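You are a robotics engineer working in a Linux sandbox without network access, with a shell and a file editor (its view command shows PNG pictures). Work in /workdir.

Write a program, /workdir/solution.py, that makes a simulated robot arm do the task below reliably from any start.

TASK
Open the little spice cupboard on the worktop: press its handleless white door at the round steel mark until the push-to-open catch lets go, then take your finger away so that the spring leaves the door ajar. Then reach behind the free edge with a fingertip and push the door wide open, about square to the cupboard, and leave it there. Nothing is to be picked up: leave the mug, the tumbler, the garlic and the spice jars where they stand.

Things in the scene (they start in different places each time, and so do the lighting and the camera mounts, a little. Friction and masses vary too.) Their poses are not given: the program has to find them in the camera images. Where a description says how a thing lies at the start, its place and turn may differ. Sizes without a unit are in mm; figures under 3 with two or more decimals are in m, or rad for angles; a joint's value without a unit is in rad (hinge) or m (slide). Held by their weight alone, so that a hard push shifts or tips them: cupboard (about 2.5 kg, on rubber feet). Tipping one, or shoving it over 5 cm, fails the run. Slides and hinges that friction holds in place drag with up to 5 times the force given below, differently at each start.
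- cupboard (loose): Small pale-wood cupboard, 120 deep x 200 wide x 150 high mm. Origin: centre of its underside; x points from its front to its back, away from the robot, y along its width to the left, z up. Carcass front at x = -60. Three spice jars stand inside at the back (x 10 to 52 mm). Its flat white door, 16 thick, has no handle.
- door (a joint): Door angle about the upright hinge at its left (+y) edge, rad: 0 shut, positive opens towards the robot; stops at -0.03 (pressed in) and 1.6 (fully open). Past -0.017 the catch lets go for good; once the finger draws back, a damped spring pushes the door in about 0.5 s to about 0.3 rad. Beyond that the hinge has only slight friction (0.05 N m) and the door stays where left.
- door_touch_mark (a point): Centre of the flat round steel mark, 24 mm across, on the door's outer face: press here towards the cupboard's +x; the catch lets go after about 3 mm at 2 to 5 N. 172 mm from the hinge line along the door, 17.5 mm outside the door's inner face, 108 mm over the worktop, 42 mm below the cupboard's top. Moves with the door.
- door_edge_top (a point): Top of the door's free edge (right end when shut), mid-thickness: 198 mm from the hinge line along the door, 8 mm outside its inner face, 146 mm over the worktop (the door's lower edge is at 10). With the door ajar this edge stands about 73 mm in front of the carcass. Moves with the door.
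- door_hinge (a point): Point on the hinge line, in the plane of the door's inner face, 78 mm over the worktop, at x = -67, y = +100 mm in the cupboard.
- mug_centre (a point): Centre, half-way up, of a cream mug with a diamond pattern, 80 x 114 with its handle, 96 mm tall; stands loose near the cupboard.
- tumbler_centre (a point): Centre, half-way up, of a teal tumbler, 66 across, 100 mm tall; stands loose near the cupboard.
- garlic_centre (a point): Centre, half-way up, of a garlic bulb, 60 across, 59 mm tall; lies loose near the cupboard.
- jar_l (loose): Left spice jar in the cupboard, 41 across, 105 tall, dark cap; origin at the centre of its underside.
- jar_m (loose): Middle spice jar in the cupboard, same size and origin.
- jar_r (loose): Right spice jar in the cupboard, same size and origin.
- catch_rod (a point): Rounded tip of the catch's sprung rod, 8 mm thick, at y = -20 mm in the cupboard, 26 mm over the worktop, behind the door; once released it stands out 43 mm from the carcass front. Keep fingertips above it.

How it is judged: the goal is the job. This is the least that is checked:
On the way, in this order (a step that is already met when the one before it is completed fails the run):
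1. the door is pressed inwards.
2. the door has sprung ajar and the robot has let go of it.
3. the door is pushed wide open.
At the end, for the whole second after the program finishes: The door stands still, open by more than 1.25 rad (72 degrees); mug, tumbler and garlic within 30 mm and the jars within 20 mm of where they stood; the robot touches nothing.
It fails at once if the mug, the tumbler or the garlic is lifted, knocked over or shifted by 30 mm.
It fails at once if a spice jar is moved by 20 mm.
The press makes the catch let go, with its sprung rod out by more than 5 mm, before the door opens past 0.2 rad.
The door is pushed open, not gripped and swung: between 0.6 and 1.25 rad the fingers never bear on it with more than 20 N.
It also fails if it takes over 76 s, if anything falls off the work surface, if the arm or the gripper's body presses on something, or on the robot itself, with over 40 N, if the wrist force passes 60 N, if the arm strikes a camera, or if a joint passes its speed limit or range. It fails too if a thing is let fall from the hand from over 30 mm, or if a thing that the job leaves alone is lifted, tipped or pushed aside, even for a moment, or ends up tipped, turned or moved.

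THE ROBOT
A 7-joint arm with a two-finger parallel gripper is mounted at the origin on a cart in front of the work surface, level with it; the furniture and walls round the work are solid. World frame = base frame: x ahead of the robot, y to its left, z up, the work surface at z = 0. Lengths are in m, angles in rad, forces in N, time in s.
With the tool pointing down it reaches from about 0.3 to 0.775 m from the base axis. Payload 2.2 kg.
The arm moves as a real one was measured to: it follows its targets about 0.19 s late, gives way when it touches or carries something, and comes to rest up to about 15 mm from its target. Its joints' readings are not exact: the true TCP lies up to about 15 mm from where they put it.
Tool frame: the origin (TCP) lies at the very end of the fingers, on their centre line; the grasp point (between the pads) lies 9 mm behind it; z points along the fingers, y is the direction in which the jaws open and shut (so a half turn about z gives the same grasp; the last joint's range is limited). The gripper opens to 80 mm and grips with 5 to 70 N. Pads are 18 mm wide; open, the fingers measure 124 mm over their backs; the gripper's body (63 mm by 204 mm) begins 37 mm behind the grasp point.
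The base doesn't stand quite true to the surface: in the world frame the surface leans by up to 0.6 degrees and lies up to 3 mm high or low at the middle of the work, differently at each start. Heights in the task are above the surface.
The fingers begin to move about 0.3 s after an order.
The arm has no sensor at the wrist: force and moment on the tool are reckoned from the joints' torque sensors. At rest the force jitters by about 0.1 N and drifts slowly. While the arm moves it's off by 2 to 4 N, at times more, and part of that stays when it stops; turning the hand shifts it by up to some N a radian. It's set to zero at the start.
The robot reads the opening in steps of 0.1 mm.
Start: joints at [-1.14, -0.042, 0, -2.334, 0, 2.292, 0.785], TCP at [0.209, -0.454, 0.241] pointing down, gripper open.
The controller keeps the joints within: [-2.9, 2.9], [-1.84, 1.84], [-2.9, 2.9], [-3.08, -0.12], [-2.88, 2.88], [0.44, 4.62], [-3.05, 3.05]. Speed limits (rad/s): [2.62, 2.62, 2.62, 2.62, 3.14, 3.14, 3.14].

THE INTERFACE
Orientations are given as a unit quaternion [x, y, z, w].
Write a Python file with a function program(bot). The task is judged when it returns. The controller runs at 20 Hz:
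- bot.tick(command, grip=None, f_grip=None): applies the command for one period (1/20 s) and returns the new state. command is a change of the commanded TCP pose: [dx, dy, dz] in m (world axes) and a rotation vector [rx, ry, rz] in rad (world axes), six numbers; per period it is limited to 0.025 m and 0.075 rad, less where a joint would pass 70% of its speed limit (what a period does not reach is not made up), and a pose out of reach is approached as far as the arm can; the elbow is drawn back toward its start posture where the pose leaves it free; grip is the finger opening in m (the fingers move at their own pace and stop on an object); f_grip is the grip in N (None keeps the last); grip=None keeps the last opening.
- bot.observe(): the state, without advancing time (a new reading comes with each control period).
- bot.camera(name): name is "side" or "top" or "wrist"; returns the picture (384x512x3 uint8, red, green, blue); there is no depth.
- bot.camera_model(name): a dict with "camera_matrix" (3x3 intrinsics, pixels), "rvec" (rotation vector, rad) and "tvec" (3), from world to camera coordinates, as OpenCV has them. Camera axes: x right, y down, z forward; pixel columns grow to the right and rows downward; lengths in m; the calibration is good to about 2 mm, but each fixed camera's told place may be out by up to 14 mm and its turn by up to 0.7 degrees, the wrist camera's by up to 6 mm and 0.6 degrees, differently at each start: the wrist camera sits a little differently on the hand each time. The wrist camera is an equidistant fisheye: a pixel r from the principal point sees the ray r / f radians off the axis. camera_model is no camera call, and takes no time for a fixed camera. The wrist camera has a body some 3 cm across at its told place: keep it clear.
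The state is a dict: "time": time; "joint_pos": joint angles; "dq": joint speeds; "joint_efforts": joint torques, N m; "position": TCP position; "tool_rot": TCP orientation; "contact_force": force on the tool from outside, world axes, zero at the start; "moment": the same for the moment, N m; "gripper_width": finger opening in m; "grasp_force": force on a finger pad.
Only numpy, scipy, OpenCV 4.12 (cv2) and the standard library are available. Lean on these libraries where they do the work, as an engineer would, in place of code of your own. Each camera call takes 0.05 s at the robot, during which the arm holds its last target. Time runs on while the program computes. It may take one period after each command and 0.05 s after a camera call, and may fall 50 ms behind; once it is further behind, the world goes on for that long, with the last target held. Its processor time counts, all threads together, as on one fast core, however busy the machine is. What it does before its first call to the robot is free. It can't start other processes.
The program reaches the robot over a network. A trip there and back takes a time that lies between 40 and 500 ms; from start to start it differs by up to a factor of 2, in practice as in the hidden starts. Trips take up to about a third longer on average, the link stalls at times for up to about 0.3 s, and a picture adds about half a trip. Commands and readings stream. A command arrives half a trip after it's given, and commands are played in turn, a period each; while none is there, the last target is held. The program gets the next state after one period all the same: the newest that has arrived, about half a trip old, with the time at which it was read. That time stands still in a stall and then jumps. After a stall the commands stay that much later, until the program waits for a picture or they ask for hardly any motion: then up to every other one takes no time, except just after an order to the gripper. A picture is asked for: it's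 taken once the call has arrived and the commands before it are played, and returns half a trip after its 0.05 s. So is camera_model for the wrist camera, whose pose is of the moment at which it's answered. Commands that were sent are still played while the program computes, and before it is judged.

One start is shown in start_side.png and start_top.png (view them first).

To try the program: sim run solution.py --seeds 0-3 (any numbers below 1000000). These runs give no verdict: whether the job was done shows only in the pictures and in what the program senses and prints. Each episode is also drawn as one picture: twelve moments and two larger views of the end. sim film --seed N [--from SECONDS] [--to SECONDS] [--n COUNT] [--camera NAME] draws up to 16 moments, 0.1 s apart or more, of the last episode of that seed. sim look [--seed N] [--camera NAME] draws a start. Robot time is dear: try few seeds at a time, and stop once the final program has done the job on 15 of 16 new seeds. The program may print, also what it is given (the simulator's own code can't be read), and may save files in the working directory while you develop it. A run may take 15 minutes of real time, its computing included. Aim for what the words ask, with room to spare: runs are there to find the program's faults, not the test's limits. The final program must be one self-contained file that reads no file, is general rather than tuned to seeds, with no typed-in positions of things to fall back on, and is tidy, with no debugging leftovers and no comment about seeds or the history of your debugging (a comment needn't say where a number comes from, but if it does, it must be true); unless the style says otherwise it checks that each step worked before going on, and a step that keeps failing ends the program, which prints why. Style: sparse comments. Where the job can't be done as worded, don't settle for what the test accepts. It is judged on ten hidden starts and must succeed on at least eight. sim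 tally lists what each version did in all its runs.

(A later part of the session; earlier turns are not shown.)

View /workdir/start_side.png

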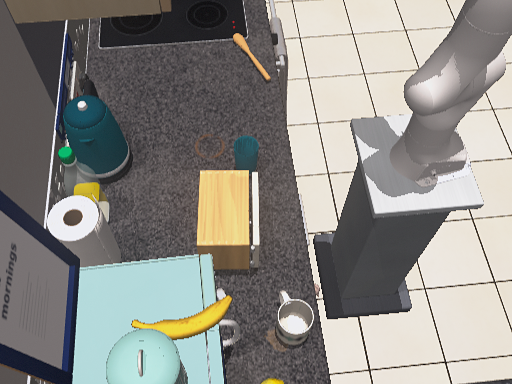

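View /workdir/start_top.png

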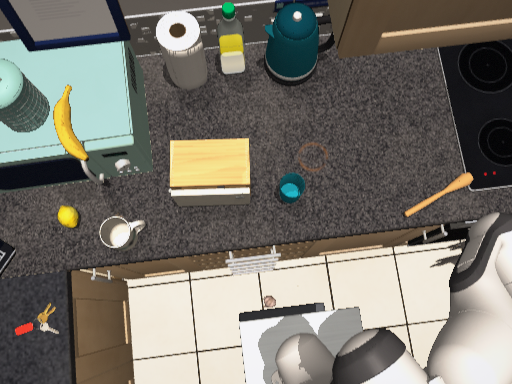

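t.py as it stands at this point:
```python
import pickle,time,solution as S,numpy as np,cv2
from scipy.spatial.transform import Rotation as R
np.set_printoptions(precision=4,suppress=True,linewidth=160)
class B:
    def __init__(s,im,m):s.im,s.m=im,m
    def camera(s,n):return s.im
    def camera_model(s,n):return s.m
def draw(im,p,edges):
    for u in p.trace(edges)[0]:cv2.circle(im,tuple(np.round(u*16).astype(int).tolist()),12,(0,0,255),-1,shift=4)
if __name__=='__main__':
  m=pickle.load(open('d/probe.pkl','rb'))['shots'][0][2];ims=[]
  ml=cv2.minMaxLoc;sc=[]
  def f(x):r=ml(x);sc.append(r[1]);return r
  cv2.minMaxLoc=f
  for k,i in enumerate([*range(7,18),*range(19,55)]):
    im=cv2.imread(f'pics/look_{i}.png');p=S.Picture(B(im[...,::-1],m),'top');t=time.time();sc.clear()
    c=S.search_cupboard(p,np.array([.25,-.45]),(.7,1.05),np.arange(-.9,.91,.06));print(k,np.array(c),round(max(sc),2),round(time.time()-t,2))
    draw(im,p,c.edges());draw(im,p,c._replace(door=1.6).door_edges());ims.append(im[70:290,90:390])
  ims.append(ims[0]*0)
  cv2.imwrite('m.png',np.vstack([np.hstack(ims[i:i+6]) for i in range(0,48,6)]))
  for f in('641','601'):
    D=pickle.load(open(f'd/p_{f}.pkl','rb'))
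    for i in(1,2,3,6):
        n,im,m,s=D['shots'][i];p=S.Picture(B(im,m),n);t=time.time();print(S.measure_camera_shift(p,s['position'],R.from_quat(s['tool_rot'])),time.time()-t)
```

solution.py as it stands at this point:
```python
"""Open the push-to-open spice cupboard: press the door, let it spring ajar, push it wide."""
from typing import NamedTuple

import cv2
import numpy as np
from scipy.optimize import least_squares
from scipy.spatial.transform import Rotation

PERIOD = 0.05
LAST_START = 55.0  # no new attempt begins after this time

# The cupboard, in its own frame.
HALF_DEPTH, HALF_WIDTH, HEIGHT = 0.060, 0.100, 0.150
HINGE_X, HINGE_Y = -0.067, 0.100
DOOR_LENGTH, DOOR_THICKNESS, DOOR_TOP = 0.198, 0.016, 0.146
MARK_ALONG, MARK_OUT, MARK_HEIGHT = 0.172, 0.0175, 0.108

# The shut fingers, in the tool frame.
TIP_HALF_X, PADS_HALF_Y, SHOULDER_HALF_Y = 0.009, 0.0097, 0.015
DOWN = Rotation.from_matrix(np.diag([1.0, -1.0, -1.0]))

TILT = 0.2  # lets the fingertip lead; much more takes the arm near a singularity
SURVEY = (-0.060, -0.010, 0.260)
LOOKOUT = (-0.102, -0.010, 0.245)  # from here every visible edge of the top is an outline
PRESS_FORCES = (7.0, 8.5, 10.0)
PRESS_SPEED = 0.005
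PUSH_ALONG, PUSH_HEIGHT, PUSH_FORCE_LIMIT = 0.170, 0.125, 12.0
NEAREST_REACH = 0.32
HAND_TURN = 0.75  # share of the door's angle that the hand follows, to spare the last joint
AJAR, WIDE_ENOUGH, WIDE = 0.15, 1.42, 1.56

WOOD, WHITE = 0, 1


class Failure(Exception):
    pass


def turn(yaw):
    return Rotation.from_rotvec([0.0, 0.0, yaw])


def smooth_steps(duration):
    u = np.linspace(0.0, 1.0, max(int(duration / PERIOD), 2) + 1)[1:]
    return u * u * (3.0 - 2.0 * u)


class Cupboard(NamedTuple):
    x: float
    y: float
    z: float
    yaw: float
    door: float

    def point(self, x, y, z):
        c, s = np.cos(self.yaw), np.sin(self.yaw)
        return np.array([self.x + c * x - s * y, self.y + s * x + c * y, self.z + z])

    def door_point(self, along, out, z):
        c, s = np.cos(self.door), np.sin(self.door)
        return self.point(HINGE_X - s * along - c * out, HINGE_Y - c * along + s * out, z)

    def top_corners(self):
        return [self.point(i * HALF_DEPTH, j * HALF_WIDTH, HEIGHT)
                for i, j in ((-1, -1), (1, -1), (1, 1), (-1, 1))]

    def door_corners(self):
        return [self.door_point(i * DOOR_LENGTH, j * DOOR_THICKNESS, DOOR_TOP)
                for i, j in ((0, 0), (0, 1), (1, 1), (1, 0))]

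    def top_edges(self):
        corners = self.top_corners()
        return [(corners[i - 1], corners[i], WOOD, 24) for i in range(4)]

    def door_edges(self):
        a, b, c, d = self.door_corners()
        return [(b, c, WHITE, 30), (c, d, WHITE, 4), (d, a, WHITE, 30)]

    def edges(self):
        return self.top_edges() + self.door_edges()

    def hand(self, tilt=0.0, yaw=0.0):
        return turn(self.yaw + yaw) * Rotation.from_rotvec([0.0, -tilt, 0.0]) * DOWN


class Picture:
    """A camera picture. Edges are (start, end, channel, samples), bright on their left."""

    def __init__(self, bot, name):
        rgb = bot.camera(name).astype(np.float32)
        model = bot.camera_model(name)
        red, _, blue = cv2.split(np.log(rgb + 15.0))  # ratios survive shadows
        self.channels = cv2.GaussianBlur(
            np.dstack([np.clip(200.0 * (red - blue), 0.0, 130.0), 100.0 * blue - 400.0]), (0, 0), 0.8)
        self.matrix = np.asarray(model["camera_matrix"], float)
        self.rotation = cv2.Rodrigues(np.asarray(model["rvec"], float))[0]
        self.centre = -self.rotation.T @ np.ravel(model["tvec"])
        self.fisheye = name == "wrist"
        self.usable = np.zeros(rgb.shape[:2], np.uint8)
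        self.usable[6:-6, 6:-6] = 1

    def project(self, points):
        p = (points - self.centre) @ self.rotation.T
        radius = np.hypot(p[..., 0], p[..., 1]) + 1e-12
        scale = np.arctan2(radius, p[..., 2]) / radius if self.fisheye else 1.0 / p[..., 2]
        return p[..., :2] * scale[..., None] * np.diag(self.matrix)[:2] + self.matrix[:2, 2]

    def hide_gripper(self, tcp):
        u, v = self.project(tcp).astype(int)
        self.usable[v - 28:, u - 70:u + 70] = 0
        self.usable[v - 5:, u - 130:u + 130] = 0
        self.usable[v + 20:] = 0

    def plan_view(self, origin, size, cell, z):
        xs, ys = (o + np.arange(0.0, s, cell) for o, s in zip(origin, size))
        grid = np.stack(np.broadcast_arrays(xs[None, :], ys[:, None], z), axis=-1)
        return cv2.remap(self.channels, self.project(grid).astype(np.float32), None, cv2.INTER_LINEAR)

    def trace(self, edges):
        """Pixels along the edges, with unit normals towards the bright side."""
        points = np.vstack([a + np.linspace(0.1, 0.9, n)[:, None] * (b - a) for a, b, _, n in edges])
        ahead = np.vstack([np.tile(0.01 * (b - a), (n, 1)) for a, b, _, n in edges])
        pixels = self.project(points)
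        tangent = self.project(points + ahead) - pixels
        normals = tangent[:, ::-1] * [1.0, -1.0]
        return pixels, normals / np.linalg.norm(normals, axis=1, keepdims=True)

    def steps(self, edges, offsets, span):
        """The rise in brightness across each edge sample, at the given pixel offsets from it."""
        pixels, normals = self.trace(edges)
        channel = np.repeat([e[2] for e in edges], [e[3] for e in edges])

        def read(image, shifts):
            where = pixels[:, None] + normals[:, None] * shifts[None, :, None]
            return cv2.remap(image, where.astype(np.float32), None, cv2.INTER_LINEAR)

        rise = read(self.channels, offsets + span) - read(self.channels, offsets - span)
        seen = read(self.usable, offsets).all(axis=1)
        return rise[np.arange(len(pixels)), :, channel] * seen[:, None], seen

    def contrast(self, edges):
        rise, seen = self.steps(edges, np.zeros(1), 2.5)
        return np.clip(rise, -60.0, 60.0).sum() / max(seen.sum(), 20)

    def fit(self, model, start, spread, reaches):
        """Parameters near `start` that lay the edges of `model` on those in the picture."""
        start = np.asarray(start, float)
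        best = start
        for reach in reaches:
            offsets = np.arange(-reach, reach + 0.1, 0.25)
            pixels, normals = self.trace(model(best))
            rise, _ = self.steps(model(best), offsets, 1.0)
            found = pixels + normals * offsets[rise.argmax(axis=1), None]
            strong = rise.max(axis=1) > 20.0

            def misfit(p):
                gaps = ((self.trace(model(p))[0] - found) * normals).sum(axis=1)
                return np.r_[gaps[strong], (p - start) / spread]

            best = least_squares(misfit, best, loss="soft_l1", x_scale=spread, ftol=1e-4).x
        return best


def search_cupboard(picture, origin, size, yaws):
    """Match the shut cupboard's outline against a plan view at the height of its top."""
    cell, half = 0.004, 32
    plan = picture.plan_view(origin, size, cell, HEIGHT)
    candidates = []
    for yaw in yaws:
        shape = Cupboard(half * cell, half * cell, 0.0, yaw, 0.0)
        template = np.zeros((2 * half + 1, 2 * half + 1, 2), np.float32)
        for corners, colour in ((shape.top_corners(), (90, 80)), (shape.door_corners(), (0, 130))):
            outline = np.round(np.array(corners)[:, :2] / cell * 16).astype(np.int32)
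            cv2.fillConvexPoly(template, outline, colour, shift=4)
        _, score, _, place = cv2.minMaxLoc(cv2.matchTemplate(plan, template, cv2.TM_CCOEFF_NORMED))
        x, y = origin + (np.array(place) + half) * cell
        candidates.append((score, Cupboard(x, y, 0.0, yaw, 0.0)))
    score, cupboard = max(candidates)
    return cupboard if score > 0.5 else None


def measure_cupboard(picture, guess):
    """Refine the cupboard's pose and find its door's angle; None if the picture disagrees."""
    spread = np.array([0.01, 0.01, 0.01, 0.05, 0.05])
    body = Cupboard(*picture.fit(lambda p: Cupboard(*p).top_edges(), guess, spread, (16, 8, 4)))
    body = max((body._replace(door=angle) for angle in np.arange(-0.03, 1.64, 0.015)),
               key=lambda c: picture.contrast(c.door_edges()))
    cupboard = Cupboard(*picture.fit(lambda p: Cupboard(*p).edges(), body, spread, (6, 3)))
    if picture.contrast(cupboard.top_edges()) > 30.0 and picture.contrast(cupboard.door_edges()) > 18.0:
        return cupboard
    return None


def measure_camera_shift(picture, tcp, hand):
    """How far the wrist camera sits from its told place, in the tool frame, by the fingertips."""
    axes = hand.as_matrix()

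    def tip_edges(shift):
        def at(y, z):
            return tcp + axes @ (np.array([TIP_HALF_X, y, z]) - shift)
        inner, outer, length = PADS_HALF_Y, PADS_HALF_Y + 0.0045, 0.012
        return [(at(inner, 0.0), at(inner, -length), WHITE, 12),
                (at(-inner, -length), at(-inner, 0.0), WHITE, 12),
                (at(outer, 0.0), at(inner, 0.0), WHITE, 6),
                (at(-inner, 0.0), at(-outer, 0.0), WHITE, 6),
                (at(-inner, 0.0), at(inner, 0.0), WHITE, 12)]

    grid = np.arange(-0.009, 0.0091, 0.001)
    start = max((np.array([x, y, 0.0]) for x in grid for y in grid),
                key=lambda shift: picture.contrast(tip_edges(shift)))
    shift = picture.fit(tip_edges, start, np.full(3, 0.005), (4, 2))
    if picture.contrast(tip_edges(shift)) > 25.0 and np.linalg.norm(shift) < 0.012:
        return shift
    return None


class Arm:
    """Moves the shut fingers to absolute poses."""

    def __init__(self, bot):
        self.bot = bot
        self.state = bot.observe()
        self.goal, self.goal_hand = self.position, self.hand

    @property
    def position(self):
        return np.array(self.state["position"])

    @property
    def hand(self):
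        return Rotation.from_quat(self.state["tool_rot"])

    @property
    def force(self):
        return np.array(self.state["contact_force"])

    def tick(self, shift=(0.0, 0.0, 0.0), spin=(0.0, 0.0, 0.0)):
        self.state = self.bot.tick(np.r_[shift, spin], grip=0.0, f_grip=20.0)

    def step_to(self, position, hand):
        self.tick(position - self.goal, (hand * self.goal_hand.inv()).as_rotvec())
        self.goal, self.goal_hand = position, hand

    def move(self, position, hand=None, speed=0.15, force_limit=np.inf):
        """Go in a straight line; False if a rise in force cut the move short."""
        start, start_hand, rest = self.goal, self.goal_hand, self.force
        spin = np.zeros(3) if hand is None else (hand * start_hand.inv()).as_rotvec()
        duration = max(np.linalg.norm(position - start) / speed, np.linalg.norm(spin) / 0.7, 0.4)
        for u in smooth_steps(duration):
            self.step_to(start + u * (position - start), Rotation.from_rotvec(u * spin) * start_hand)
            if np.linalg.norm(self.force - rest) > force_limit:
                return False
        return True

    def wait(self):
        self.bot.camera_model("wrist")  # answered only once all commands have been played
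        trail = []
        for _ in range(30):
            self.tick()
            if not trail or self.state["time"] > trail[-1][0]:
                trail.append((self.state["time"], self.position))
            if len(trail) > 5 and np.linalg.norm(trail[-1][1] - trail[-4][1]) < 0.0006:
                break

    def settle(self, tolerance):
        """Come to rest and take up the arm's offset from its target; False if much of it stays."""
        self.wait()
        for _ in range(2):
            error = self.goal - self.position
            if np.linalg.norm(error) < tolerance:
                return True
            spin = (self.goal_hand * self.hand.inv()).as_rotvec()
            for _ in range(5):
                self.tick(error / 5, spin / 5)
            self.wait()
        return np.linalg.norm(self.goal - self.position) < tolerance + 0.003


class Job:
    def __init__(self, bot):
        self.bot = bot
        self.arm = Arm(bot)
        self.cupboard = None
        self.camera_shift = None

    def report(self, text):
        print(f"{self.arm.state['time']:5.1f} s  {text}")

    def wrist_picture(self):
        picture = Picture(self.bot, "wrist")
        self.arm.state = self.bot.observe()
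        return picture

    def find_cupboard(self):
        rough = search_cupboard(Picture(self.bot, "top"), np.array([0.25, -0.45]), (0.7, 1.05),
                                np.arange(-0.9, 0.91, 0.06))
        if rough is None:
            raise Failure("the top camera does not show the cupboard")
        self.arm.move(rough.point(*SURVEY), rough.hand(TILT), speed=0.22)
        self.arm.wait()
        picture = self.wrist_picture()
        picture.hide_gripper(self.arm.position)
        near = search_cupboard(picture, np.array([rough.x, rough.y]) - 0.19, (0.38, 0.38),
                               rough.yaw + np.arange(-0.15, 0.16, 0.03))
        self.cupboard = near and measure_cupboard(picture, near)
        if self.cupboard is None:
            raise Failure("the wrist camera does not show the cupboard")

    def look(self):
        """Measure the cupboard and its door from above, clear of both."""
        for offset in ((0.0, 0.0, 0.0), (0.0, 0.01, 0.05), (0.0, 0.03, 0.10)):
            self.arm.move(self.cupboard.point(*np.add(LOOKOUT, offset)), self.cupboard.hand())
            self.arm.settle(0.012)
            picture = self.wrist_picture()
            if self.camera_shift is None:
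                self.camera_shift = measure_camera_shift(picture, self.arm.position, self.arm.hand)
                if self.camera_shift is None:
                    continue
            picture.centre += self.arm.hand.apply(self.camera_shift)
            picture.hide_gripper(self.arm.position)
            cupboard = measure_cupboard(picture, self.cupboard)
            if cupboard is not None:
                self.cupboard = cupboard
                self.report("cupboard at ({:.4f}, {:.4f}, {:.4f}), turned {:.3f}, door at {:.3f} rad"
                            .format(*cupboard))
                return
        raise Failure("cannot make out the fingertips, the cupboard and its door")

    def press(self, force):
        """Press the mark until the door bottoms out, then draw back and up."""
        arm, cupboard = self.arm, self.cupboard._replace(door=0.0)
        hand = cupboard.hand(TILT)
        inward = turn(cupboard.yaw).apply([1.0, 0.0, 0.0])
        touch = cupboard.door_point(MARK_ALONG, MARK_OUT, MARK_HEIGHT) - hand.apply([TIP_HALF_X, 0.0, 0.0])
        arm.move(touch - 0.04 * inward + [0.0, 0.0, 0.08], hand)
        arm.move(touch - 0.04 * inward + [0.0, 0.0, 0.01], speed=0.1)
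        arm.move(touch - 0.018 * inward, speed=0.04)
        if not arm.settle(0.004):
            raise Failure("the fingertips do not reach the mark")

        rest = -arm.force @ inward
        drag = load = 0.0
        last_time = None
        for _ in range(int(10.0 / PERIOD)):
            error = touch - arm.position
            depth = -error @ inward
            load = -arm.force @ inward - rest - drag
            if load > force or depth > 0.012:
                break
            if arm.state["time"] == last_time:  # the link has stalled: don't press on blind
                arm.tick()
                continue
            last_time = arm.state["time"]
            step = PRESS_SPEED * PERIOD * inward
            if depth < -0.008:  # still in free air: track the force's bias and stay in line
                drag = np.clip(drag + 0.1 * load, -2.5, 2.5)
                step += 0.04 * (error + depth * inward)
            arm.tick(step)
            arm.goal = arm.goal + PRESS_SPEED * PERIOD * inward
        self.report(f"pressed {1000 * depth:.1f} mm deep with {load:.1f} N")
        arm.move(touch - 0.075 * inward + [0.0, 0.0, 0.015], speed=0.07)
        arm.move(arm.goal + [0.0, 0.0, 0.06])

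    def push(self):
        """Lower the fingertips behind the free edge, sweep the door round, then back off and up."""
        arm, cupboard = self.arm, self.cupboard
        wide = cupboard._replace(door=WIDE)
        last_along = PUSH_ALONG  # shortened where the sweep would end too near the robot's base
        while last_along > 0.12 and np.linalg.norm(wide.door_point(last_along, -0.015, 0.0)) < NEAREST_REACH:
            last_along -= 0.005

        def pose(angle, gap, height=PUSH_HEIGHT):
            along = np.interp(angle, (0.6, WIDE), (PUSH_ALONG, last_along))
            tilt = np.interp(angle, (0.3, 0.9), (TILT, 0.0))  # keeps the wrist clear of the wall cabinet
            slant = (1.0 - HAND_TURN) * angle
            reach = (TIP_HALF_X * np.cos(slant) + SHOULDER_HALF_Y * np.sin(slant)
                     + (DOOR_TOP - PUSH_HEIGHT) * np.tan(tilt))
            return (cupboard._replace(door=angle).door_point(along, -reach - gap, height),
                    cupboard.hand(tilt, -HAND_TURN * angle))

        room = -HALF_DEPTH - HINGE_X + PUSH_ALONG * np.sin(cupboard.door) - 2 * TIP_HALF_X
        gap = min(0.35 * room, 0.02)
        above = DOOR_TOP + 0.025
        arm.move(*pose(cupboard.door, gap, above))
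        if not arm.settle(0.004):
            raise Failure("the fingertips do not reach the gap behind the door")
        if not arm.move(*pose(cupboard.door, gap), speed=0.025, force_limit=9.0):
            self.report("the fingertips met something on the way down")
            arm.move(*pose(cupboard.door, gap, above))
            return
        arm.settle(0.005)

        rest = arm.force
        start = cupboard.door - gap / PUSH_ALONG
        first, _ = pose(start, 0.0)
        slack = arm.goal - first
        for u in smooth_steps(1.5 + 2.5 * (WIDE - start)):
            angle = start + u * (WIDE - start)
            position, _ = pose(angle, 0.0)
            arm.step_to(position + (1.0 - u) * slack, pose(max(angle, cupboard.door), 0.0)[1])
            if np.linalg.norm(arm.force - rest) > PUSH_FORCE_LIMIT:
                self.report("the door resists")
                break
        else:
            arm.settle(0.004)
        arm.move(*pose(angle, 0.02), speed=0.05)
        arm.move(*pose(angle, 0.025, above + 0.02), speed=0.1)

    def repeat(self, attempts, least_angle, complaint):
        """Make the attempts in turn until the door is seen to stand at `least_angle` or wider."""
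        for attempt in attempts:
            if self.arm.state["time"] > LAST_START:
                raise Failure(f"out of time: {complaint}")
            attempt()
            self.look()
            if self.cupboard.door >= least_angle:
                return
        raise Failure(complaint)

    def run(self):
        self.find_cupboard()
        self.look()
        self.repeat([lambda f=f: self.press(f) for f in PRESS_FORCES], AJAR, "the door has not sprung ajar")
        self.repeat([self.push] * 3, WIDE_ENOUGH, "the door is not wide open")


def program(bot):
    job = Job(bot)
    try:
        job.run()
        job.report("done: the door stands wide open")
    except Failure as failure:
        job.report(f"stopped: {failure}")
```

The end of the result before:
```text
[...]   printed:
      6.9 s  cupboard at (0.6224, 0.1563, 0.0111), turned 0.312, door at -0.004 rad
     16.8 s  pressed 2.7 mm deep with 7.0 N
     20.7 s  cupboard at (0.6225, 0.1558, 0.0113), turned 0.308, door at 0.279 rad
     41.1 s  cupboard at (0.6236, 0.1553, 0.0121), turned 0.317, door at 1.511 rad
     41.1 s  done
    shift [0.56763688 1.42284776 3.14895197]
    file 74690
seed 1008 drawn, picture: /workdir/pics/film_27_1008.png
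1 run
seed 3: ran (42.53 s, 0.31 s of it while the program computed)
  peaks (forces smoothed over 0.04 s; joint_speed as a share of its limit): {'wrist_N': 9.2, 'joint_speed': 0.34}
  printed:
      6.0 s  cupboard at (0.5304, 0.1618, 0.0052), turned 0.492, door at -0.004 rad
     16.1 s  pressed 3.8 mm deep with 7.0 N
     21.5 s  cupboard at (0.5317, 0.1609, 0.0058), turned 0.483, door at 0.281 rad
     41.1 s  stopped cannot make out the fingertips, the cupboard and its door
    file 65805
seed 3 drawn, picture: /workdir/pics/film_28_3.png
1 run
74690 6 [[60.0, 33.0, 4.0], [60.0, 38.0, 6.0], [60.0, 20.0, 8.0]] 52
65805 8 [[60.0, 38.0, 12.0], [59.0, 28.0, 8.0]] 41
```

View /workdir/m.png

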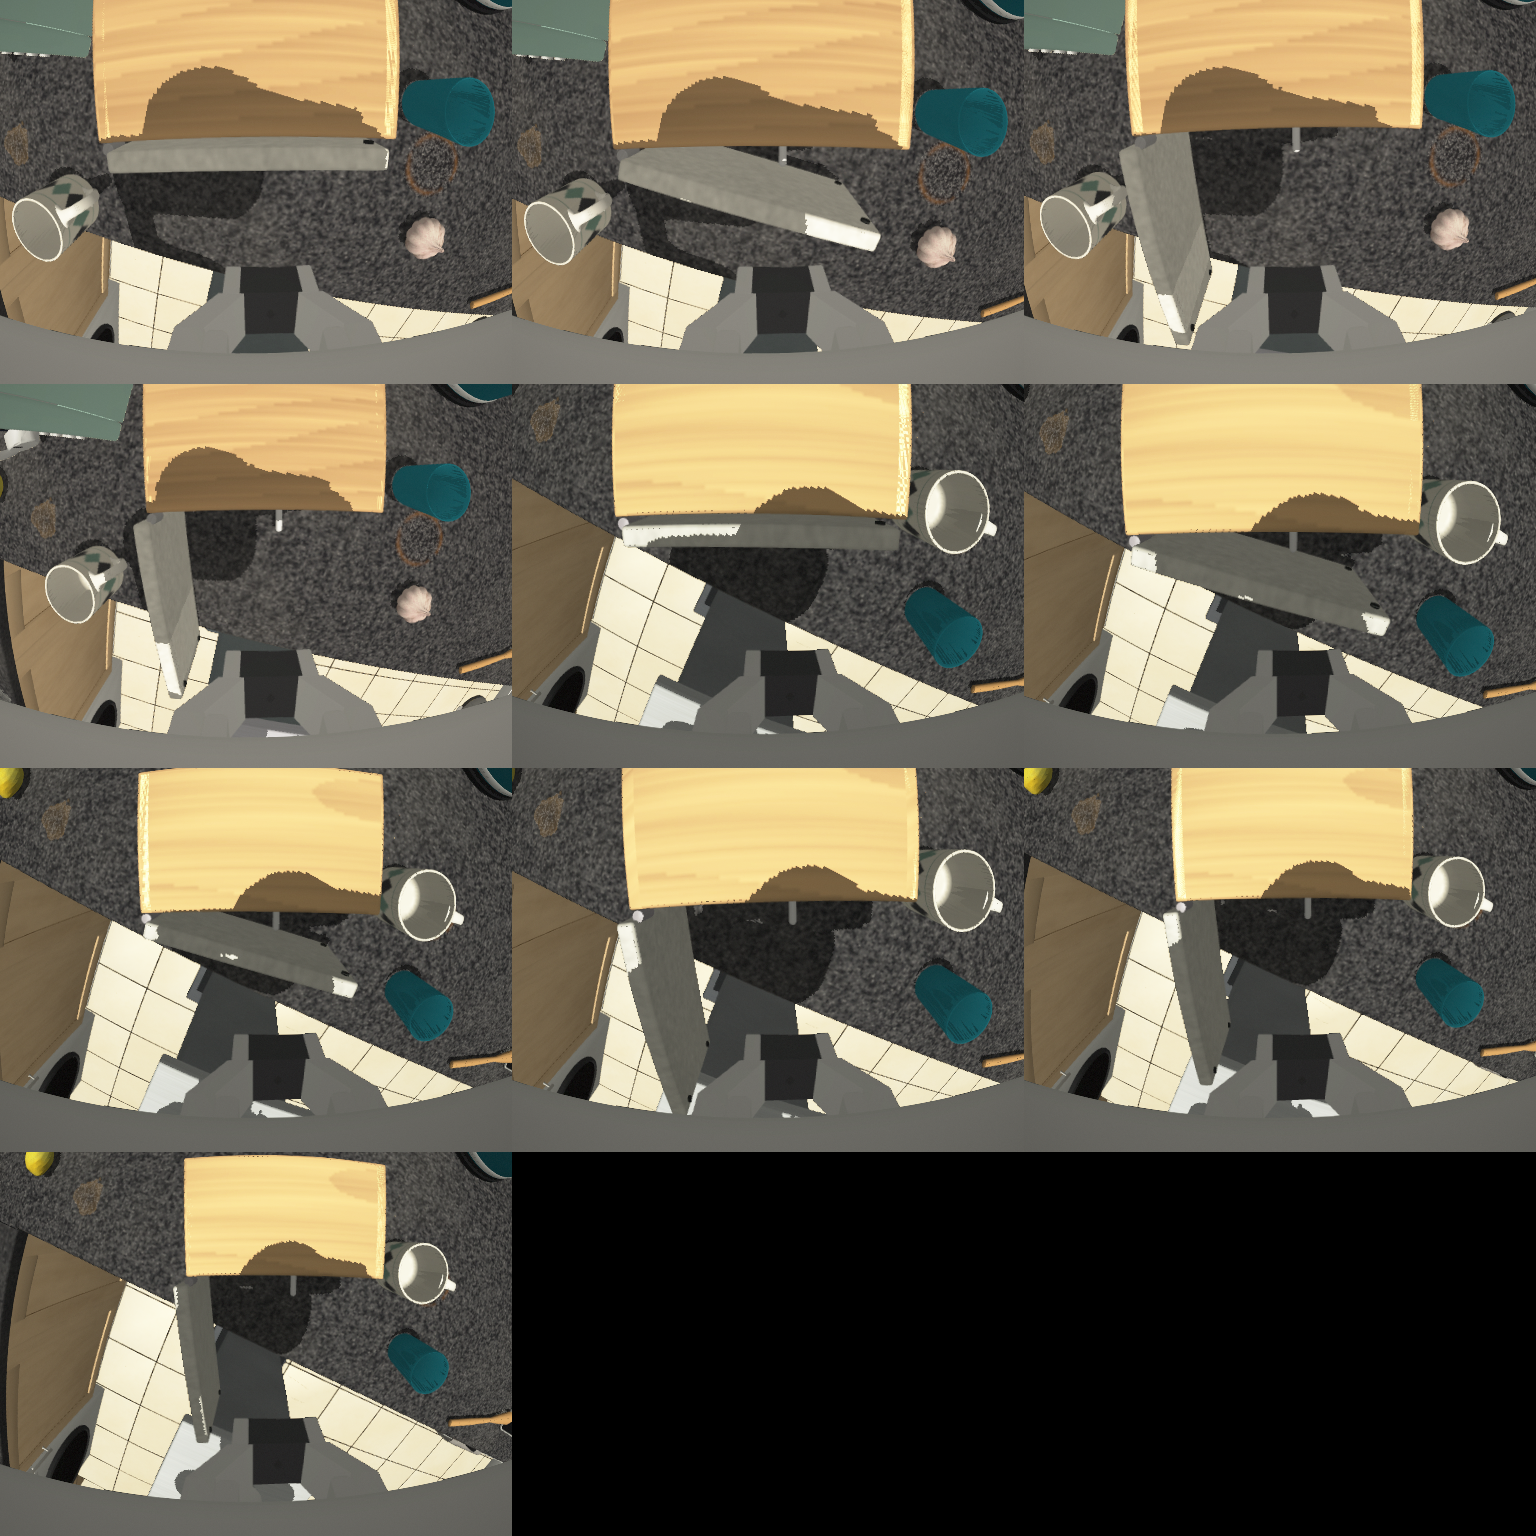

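```bash
cd /workdir; cp solution.py old.py; python3 - <<'E'
s=open('solution.py').read()
def rep(a,b):
    global s
    assert s.count(a)==1,a
    s=s.replace(a,b)
rep("from scipy.optimize","from scipy.ndimage import uniform_filter1d\nfrom scipy.optimize")
rep("DOOR_LENGTH, DOOR_THICKNESS, DOOR_TOP = 0.198, 0.016, 0.146","DOOR_LENGTH, DOOR_THICKNESS, DOOR_BOTTOM, DOOR_TOP = 0.198, 0.016, 0.010, 0.146")
rep('''        return [(b, c, WHITE, 30), (c, d, WHITE, 4), (d, a, WHITE, 30)]

    def edges(self):
        return self.top_edges() + self.door_edges()
''','''        e, f = (self.door_point(along, 0.0, DOOR_BOTTOM) for along in (0.0, DOOR_LENGTH))
        return [(a, d, WHITE, 15), (b, c, WHITE, 50), (c, d, WHITE, 5), (d, f, WHITE, 15), (f, e, WHITE, 30)]
''')
rep('''Edges are (start, end, channel, samples), bright on their left."""''','''Edges are (start, end, channel, samples), if signed then bright on their left."""''')
rep('''    def plan_view(''','''    def hide(self, edges):
        outline = cv2.convexHull(self.trace(edges, inset=0.0)[0].astype(np.int32))
        cv2.fillConvexPoly(self.usable, outline, 0)
        cv2.polylines(self.usable, [outline], True, 0, thickness=7)

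    def plan_view(''')
rep('''    def trace(self, edges):''','''    def trace(self, edges, inset=0.1):''')
rep("np.linspace(0.1, 0.9, n)[:, None] * (b - a) for a, b, _, n in edges])","np.linspace(inset, 1.0 - inset, n)[:, None] * (b - a)\n                            for a, b, _, n in edges])")
rep("def steps(self, edges, offsets, span):","def steps(self, edges, offsets, span, signed):")
rep('''        return rise[np.arange(len(pixels)), :, channel] * seen[:, None], seen

    def contrast(self, edges):
        rise, seen = self.steps(edges, np.zeros(1), 2.5)
''','''        rise = rise[np.arange(len(pixels)), :, channel]
        if not signed:  # averaging along the edge first lets the worktop's speckle cancel
            rise = np.abs(uniform_filter1d(np.clip(rise, -90.0, 90.0), 5, axis=0))
        return rise * seen[:, None], seen

    def contrast(self, edges, signed=True):
        rise, seen = self.steps(edges, np.zeros(1), 2.5, signed)
''')
rep("def fit(self, model, start, spread, reaches):","def fit(self, model, start, spread, reaches, signed=True):")
rep("offsets, 1.0)\n","offsets, 1.0, signed)\n")
a=s.index("    spread = np.array([0.01");b=s.index("def measure_camera_shift")
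s=s[:a]+'''    pose = picture.fit(lambda p: Cupboard(*p, 0.0).top_edges(), guess[:4], (0.01, 0.01, 0.01, 0.05), (16, 8, 3))
    top = Cupboard(*pose, 0.0).top_edges()
    if picture.contrast(top) < 30.0:
        return None
    picture.hide(top)

    def door(angle):
        return Cupboard(*pose, *angle).door_edges()

    # In shadow the door can be darker than what lies behind it, so its edges are unsigned.
    angles = np.arange(-0.03, 1.64, 0.012)
    scores = np.array([picture.contrast(door([angle]), signed=False) for angle in angles])
    best = angles[scores.argmax()]
    rival = scores[np.abs(angles - best) > 0.15].max()
    if scores.max() < max(20.0, 1.25 * rival):
        return None
    return Cupboard(*pose, *picture.fit(door, [best], (0.05,), (3,), signed=False))


'''+s[b:]
open('solution.py','w').write(s)
E
cat > t4.py <<'E'
import glob
from t import *
ims=[]
for f in sorted(glob.glob('d/r_*.pkl')):
    D=pickle.load(open(f,'rb'));g=S.Cupboard(*D['cs'][0][3]);o=[]
    if '17826' in f: continue
    for i,(n,im,m,s) in enumerate(D['shots']):
        if n!='wrist' or s['position'][2]<.2:continue
        p=S.Picture(B(im,m),n);p.hide_gripper(s['position'])
        if i>1:p.centre+=R.from_quat(s['tool_rot']).apply(D['shift'])
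        cs=[];k=p.contrast;p.contrast=lambda *e,**w:(cs.append(k(*e,**w)),cs[-1])[1]
        t=time.time();c=S.measure_cupboard(p,g);t=time.time()-t;sc=np.array(cs[1:]);j=sc.argmax();rv=sc[np.abs(np.arange(len(sc))-j)>12].max()
        o.append(f"{'NONE' if c is None else round(c.door,3)} {sc.max():.0f}/{rv:.0f}")
        if i==2:d=(np.array(c)-g)*1000
    print(f[4:9],' | '.join(o),d[:4].round(1),round(t,2))
E
python3 t4.py
```

```text
20864 0.001 50/20 | -0.006 49/14 | 0.283 41/16 | 1.435 41/16 [ 0.  -0.   0.2  0.7] 0.2
34484 -0.003 53/24 | -0.006 50/20 | -0.005 48/22 | 0.279 37/21 | 0.872 36/20 | 0.872 42/20 | 1.478 45/19 | 1.476 37/15 [ 0.  -0.   0.3  3.2] 0.22
40881 -0.004 50/16 | -0.004 51/14 | 0.277 41/16 | 1.491 57/20 [ 0.  -0.   0.2  2.6] 0.2
41680 -0.006 58/17 | -0.007 58/16 | 0.278 47/16 | 1.493 54/14 [-0.  -0.   0.2  3.9] 0.22
65805 -0.004 39/20 | -0.004 42/15 | 0.275 37/9 | 0.278 40/26 | 1.483 44/12 | 1.482 42/24 | 1.492 42/16 [ 0.  -0.   0.1  0.1] 0.16
69710 -0.005 56/20 | -0.01 56/16 | 0.273 42/16 | 1.469 47/18 [-0.  -0.   0.4  3.1] 0.23
72186 -0.002 54/20 | -0.004 56/13 | 0.281 52/15 | 1.446 50/17 [ 0.  -0.1  0.2  3. ] 0.24
74690 -0.004 47/17 | -0.004 46/15 | 0.278 43/17 | 1.495 39/8 | 1.498 41/9 [ 0.  -0.   0.1  3.1] 0.16
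89989 -0.004 58/23 | -0.004 58/19 | 0.285 52/19 | 1.46 51/16 | 1.459 52/18 [-0.1 -0.1  0.2  5.1] 0.15
99998 -0.003 53/16 | -0.005 51/16 | 0.28 48/17 | 1.444 56/21 [-0.  -0.1  0.3  3.2] 0.14
```

```bash
cd /workdir; python3 - <<'E'
s=open('solution.py').read()
a='''        self.cupboard = near and measure_cupboard(picture, near)
        if self.cupboard is None:
            raise Failure("the wrist camera does not show the cupboard")
'''
assert a in s
s=s.replace(a,'''        if near is None:
            raise Failure("the wrist camera does not show the cupboard")
        self.cupboard = measure_cupboard(picture, near) or near
''')
open('solution.py','w').write(s)
E
python3 -m pyflakes solution.py 2>/dev/null; awk 'length>115' solution.py; sim run solution.py --seeds 2000-2007 | grep -v drawn
```

```text
seed 2000: ran (39.31 s, 0.25 s of it while the program computed)
  peaks (forces smoothed over 0.04 s; joint_speed as a share of its limit): {'wrist_N': 9.72, 'joint_speed': 0.41}
  printed:
      6.8 s  cupboard at (0.5947, 0.1593, 0.0101), turned -0.065, door at -0.007 rad
     16.8 s  pressed 0.7 mm deep with 7.0 N
     20.7 s  cupboard at (0.5947, 0.1596, 0.0103), turned -0.065, door at 0.280 rad
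     37.9 s  cupboard at (0.5952, 0.1588, 0.0105), turned -0.066, door at 1.474 rad
     37.9 s  done: the door stands wide open
seed 2001: ran (38.28 s, 0.29 s of it while the program computed)
  peaks (forces smoothed over 0.04 s; joint_speed as a share of its limit): {'wrist_N': 8.87, 'joint_speed': 0.39}
  printed:
      6.1 s  cupboard at (0.6558, 0.0650, 0.0066), turned -0.015, door at -0.003 rad
     16.1 s  pressed 1.8 mm deep with 7.1 N
     19.8 s  cupboard at (0.6557, 0.0649, 0.0068), turned -0.020, door at 0.281 rad
     36.9 s  cupboard at (0.6558, 0.0650, 0.0070), turned -0.017, door at 1.487 rad
     36.9 s  done: the door stands wide open
seed 2002: ran (36.78 s, 0.17 s of it while the program computed)
  peaks (forces smoothed over 0.04 s; joint_speed as a share of its limit): {'wrist_N': 7.87, 'joint_speed': 0.38}
  printed:
      6.2 s  cupboard at (0.5766, 0.1391, 0.0088), turned 0.201, door at -0.004 rad
     15.7 s  pressed 2.8 mm deep with 7.1 N
     19.3 s  cupboard at (0.5767, 0.1388, 0.0089), turned 0.199, door at 0.288 rad
     35.4 s  cupboard at (0.5770, 0.1383, 0.0090), turned 0.200, door at 1.508 rad
     35.4 s  done: the door stands wide open
seed 2003: ran (41.03 s, 0.27 s of it while the program computed)
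  peaks (forces smoothed over 0.04 s; joint_speed as a share of its limit): {'wrist_N': 9.02, 'joint_speed': 0.38}
  printed:
      7.0 s  cupboard at (0.6328, 0.1662, 0.0059), turned 0.314, door at -0.004 rad
     17.2 s  pressed 2.6 mm deep with 7.3 N
     21.2 s  cupboard at (0.6329, 0.1655, 0.0062), turned 0.310, door at 0.282 rad
     39.6 s  cupboard at (0.6327, 0.1664, 0.0066), turned 0.312, door at 1.475 rad
     39.6 s  done: the door stands wide open
seed 2004: ran (40.14 s, 0.27 s of it while the program computed)
  peaks (forces smoothed over 0.04 s; joint_speed as a share of its limit): {'wrist_N': 9.26, 'joint_speed': 0.39}
  printed:
      6.8 s  cupboard at (0.6550, 0.1548, 0.0103), turned 0.041, door at -0.005 rad
     16.5 s  pressed 0.9 mm deep with 7.1 N
     20.2 s  cupboard at (0.6549, 0.1546, 0.0109), turned 0.040, door at 0.281 rad
     38.7 s  cupboard at (0.6551, 0.1552, 0.0107), turned 0.041, door at 1.496 rad
     38.7 s  done: the door stands wide open
seed 2005: ran (38.93 s, 0.38 s of it while the program computed)
  peaks (forces smoothed over 0.04 s; joint_speed as a share of its limit): {'wrist_N': 8.39, 'joint_speed': 0.35}
  printed:
      6.6 s  cupboard at (0.6504, 0.0971, 0.0086), turned 0.469, door at -0.008 rad
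     16.4 s  pressed 3.0 mm deep with 7.3 N
     20.6 s  cupboard at (0.6505, 0.0973, 0.0091), turned 0.468, door at 0.279 rad
     37.5 s  cupboard at (0.6505, 0.0970, 0.0095), turned 0.469, door at 1.460 rad
     37.5 s  done: the door stands wide open
seed 2006: ran (39.33 s, 0.14 s of it while the program computed)
  peaks (forces smoothed over 0.04 s; joint_speed as a share of its limit): {'wrist_N': 9.45, 'joint_speed': 0.4}
  printed:
      7.1 s  cupboard at (0.6007, 0.2000, 0.0061), turned 0.100, door at -0.005 rad
     17.1 s  pressed 1.5 mm deep with 7.2 N
     20.9 s  cupboard at (0.6008, 0.1998, 0.0065), turned 0.099, door at 0.281 rad
     37.9 s  cupboard at (0.6011, 0.1997, 0.0065), turned 0.099, door at 1.488 rad
     37.9 s  done: the door stands wide open
seed 2007: ran (36.82 s, 0.36 s of it while the program computed)
  peaks (forces smoothed over 0.04 s; joint_speed as a share of its limit): {'wrist_N': 8.66, 'joint_speed': 0.38}
  printed:
      5.7 s  cupboard at (0.6094, 0.0153, 0.0085), turned 0.051, door at -0.005 rad
     15.4 s  pressed 2.2 mm deep with 7.2 N
     19.1 s  cupboard at (0.6097, 0.0150, 0.0089), turned 0.049, door at 0.283 rad
     35.4 s  cupboard at (0.6098, 0.0147, 0.0090), turned 0.050, door at 1.486 rad
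     35.4 s  done: the door stands wide open
8 run
```

```bash
cd /workdir; sim run solution.py --seeds 2008-2015 | grep -v drawn; python3 - <<'E'
import cv2,glob,numpy as np
for k,rng in enumerate((range(2000,2008),range(2008,2016))):
    rows=[]
    for s in rng:
        im=cv2.imread(glob.glob(f'pics/film_*_{s}.png')[0])
        rows.append(np.hstack([im[0:225,0:300],im[450:675,900:1200],cv2.resize(im[675:,:600],(300,225),interpolation=cv2.INTER_AREA)]))
    cv2.imwrite(f'm{k}.png',np.vstack([np.hstack(rows[i:i+2]) for i in range(0,8,2)]))
E
```

View /workdir/m0.png

View /workdir/m1.png

```text
seed 2008: ran (39.48 s, 0.41 s of it while the program computed)
  peaks (forces smoothed over 0.04 s; joint_speed as a share of its limit): {'wrist_N': 8.68, 'joint_speed': 0.39}
  printed:
      6.2 s  cupboard at (0.6247, 0.1369, 0.0061), turned 0.118, door at -0.004 rad
     16.0 s  pressed 1.4 mm deep with 7.1 N
     19.8 s  cupboard at (0.6249, 0.1367, 0.0064), turned 0.116, door at 0.282 rad
     38.0 s  cupboard at (0.6249, 0.1365, 0.0063), turned 0.118, door at 1.494 rad
     38.0 s  done: the door stands wide open
seed 2009: ran (39.01 s, 0.33 s of it while the program computed)
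  peaks (forces smoothed over 0.04 s; joint_speed as a share of its limit): {'wrist_N': 9.26, 'joint_speed': 0.4}
  printed:
      7.0 s  cupboard at (0.6203, 0.1167, 0.0077), turned -0.049, door at -0.002 rad
     17.0 s  pressed 1.8 mm deep with 7.1 N
     20.8 s  cupboard at (0.6205, 0.1163, 0.0080), turned -0.050, door at 0.290 rad
     37.6 s  cupboard at (0.6206, 0.1161, 0.0080), turned -0.050, door at 1.497 rad
     37.6 s  done: the door stands wide open
seed 2010: ran (39.47 s, 0.23 s of it while the program computed)
  peaks (forces smoothed over 0.04 s; joint_speed as a share of its limit): {'wrist_N': 8.89, 'joint_speed': 0.38}
  printed:
      6.6 s  cupboard at (0.6817, 0.2030, 0.0073), turned 0.200, door at -0.008 rad
     16.3 s  pressed 1.2 mm deep with 7.2 N
     19.8 s  cupboard at (0.6819, 0.2029, 0.0082), turned 0.196, door at 0.274 rad
     38.1 s  cupboard at (0.6819, 0.2029, 0.0079), turned 0.200, door at 1.474 rad
     38.1 s  done: the door stands wide open
seed 2011: ran (41.41 s, 0.33 s of it while the program computed)
  peaks (forces smoothed over 0.04 s; joint_speed as a share of its limit): {'wrist_N': 7.93, 'joint_speed': 0.37}
  printed:
      7.4 s  cupboard at (0.7005, 0.1717, 0.0065), turned 0.388, door at -0.006 rad
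     17.5 s  pressed 3.4 mm deep with 7.0 N
     21.4 s  cupboard at (0.6973, 0.1757, -0.0026), turned 0.385, door at 0.290 rad
     39.9 s  cupboard at (0.7001, 0.1727, 0.0078), turned 0.389, door at 1.521 rad
     39.9 s  done: the door stands wide open
seed 2012: ran (39.31 s, 0.23 s of it while the program computed)
  peaks (forces smoothed over 0.04 s; joint_speed as a share of its limit): {'wrist_N': 8.34, 'joint_speed': 0.38}
  printed:
      6.6 s  cupboard at (0.5853, 0.1686, 0.0068), turned 0.256, door at -0.003 rad
     16.3 s  pressed 2.2 mm deep with 7.1 N
     20.1 s  cupboard at (0.5855, 0.1682, 0.0068), turned 0.253, door at 0.283 rad
     37.8 s  cupboard at (0.5856, 0.1682, 0.0070), turned 0.254, door at 1.507 rad
     37.8 s  done: the door stands wide open
seed 2013: ran (37.49 s, 0.33 s of it while the program computed)
  peaks (forces smoothed over 0.04 s; joint_speed as a share of its limit): {'wrist_N': 8.55, 'joint_speed': 0.39}
  printed:
      5.7 s  cupboard at (0.6624, 0.0378, 0.0086), turned -0.102, door at -0.003 rad
     15.7 s  pressed 1.5 mm deep with 7.1 N
     19.2 s  cupboard at (0.6624, 0.0376, 0.0093), turned -0.103, door at 0.280 rad
     36.0 s  cupboard at (0.6626, 0.0379, 0.0095), turned -0.102, door at 1.470 rad
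     36.0 s  done: the door stands wide open
seed 2014: ran (40.5 s, 0.32 s of it while the program computed)
  peaks (forces smoothed over 0.04 s; joint_speed as a share of its limit): {'wrist_N': 8.26, 'joint_speed': 0.39}
  printed:
      6.9 s  cupboard at (0.6600, 0.1915, 0.0091), turned 0.151, door at -0.003 rad
     16.5 s  pressed 1.6 mm deep with 7.1 N
     20.2 s  cupboard at (0.6601, 0.1911, 0.0100), turned 0.149, door at 0.279 rad
     39.1 s  cupboard at (0.6598, 0.1916, 0.0101), turned 0.151, door at 1.479 rad
     39.1 s  done: the door stands wide open
seed 2015: ran (38.36 s, 0.3 s of it while the program computed)
  peaks (forces smoothed over 0.04 s; joint_speed as a share of its limit): {'wrist_N': 8.15, 'joint_speed': 0.38}
  printed:
      6.2 s  cupboard at (0.6430, 0.1558, 0.0048), turned 0.334, door at -0.005 rad
     16.0 s  pressed 2.7 mm deep with 7.0 N
     19.6 s  cupboard at (0.6432, 0.1554, 0.0053), turned 0.331, door at 0.283 rad
     36.9 s  cupboard at (0.6430, 0.1561, 0.0057), turned 0.334, door at 1.479 rad
     36.9 s  done: the door stands wide open
8 run
```

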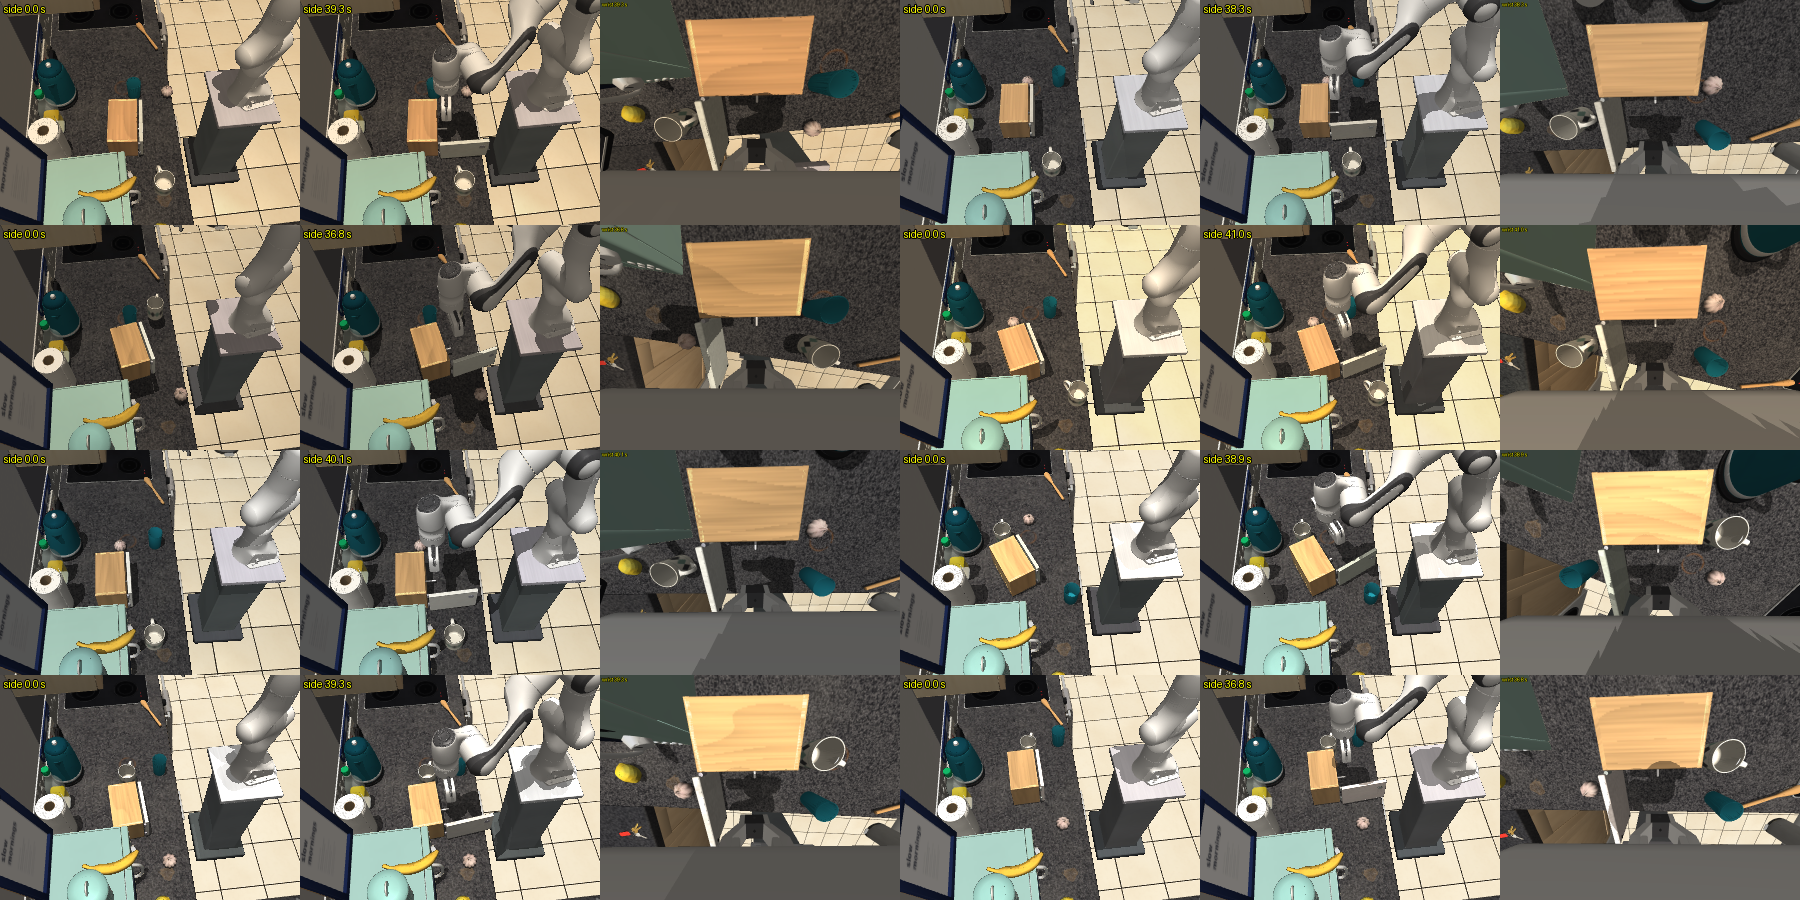

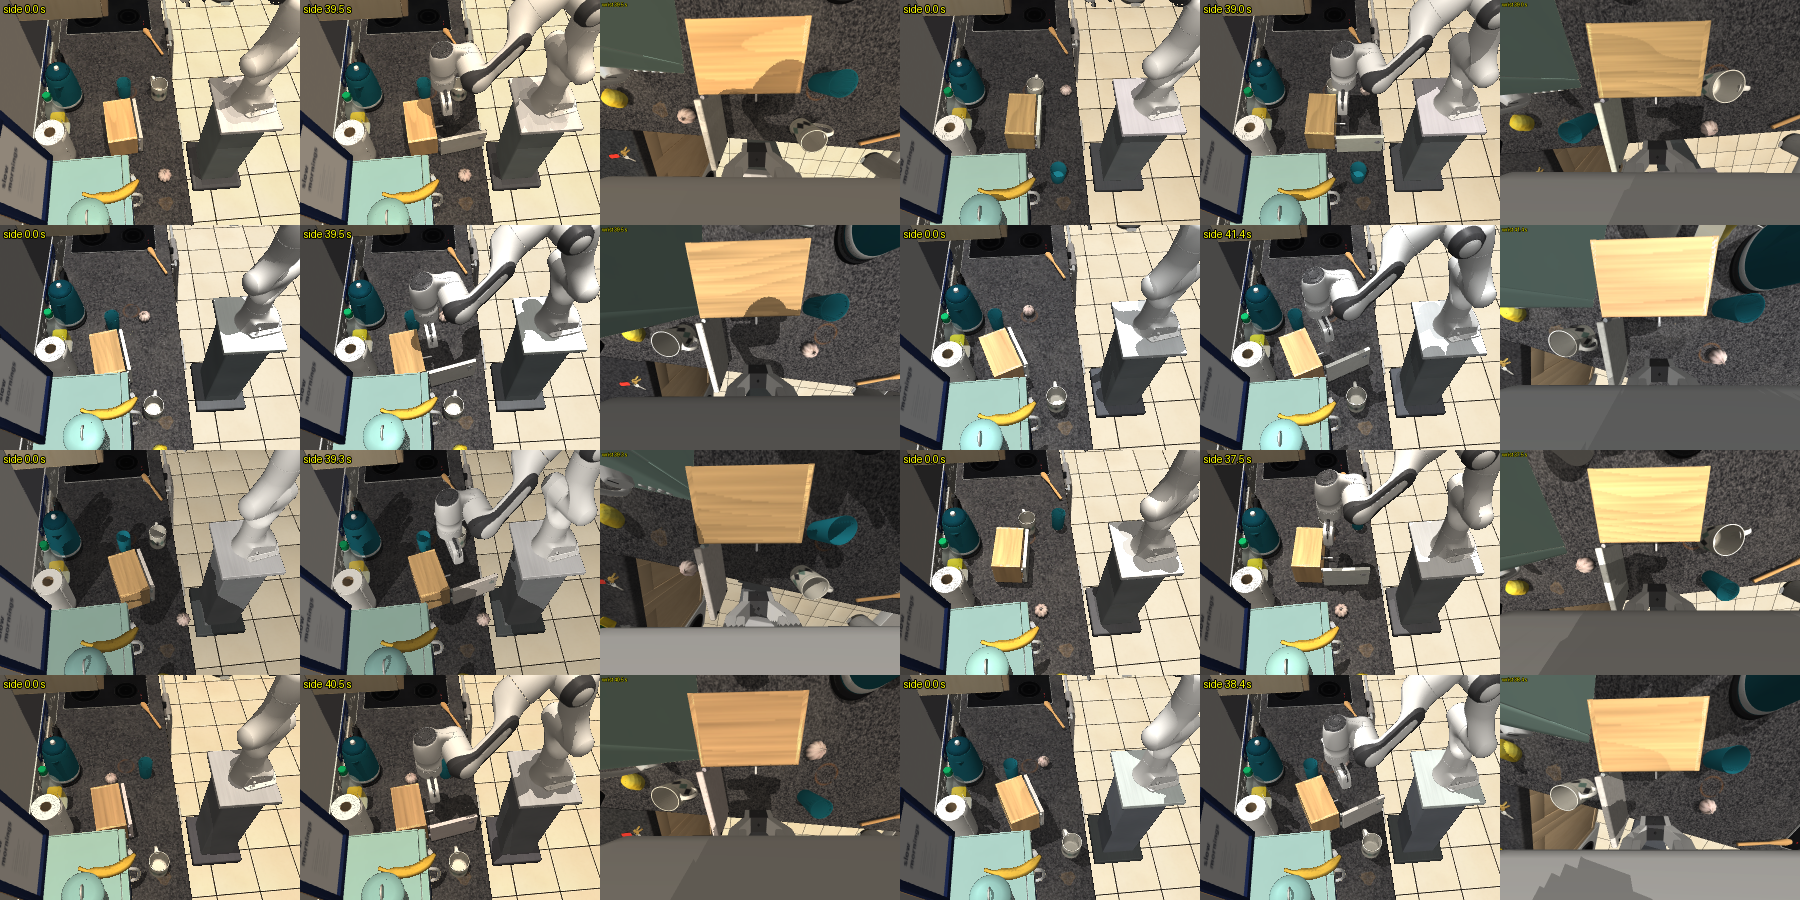

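```bash
cd /workdir; mkdir -p dev && mv base.py probe.py kin.py fitc.py plan.py t.py t2.py t3.py t4.py ov.py lg.py mg.py wrap.py dev.py dev2.py old.py o.txt m*.png d dev/; rm -rf __pycache__; sim tally | tail -40; grep -nE "open\(|pickle|seed|imwrite" solution.py; sed -n 1,40p solution.py; ls
```

```text
version 1, probe.py: 1 runs, on seeds 0; peak wrist force 2 N, highest fall 0 mm, largest shift of a thing to be left alone 0 mm
version 2, probe.py: 2 runs, on seeds 0,5; peak wrist force 14 N, highest fall 0 mm, largest shift of a thing to be left alone 0 mm
version 3, dev.py: 2 runs, on seeds 3,20; peak wrist force 10 N, highest fall 0 mm, largest shift of a thing to be left alone 0 mm
version 4, dev.py: 4 runs, on seeds 21-23,45; peak wrist force 10 N, highest fall 0 mm, largest shift of a thing to be left alone 0 mm
version 5, dev.py: 1 runs, on seeds 45; peak wrist force 7 N, highest fall 0 mm, largest shift of a thing to be left alone 0 mm
version 6, dev.py: 3 runs, on seeds 7,24-25; peak wrist force 10 N, highest fall 0 mm, largest shift of a thing to be left alone 0 mm
version 7, dev2.py: 1 runs, on seeds 46; peak wrist force 8 N, highest fall 0 mm, largest shift of a thing to be left alone 0 mm
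version 8, dev.py: 1 runs, on seeds 25; peak wrist force 8 N, highest fall 0 mm, largest shift of a thing to be left alone 0 mm
version 9, dev2.py: 1 runs, on seeds 25; peak wrist force 9 N, highest fall 0 mm, largest shift of a thing to be left alone 0 mm
version 10, solution.py: 10 runs, on seeds 1000-1009; peak wrist force 10 N, highest fall 0 mm, largest shift of a thing to be left alone 0 mm
version 11, dev.py: 2 runs, on seeds 3,1008; peak wrist force 9 N, highest fall 0 mm, largest shift of a thing to be left alone 0 mm
version 12, solution.py as it stands: 16 runs, on seeds 2000-2015; peak wrist force 10 N, highest fall 0 mm, largest shift of a thing to be left alone 0 mm
"""Open the push-to-open spice cupboard: press the door, let it spring ajar, push it wide."""
from typing import NamedTuple

import cv2
import numpy as np
from scipy.ndimage import uniform_filter1d
from scipy.optimize import least_squares
from scipy.spatial.transform import Rotation

PERIOD = 0.05
LAST_START = 55.0  # no new attempt begins after this time

# The cupboard, in its own frame.
HALF_DEPTH, HALF_WIDTH, HEIGHT = 0.060, 0.100, 0.150
HINGE_X, HINGE_Y = -0.067, 0.100
DOOR_LENGTH, DOOR_THICKNESS, DOOR_BOTTOM, DOOR_TOP = 0.198, 0.016, 0.010, 0.146
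MARK_ALONG, MARK_OUT, MARK_HEIGHT = 0.172, 0.0175, 0.108

# The shut fingers, in the tool frame.
TIP_HALF_X, PADS_HALF_Y, SHOULDER_HALF_Y = 0.009, 0.0097, 0.015
DOWN = Rotation.from_matrix(np.diag([1.0, -1.0, -1.0]))

TILT = 0.2  # lets the fingertip lead; much more takes the arm near a singularity
SURVEY = (-0.060, -0.010, 0.260)
LOOKOUT = (-0.102, -0.010, 0.245)  # from here every visible edge of the top is an outline
PRESS_FORCES = (7.0, 8.5, 10.0)
PRESS_SPEED = 0.005
PUSH_ALONG, PUSH_HEIGHT, PUSH_FORCE_LIMIT = 0.170, 0.125, 12.0
NEAREST_REACH = 0.32
HAND_TURN = 0.75  # share of the door's angle that the hand follows, to spare the last joint
AJAR, WIDE_ENOUGH, WIDE = 0.15, 1.42, 1.56

WOOD, WHITE = 0, 1


class Failure(Exception):
    pass


def turn(yaw):
dev
pics
solution.py
start_side.png
start_top.png
```

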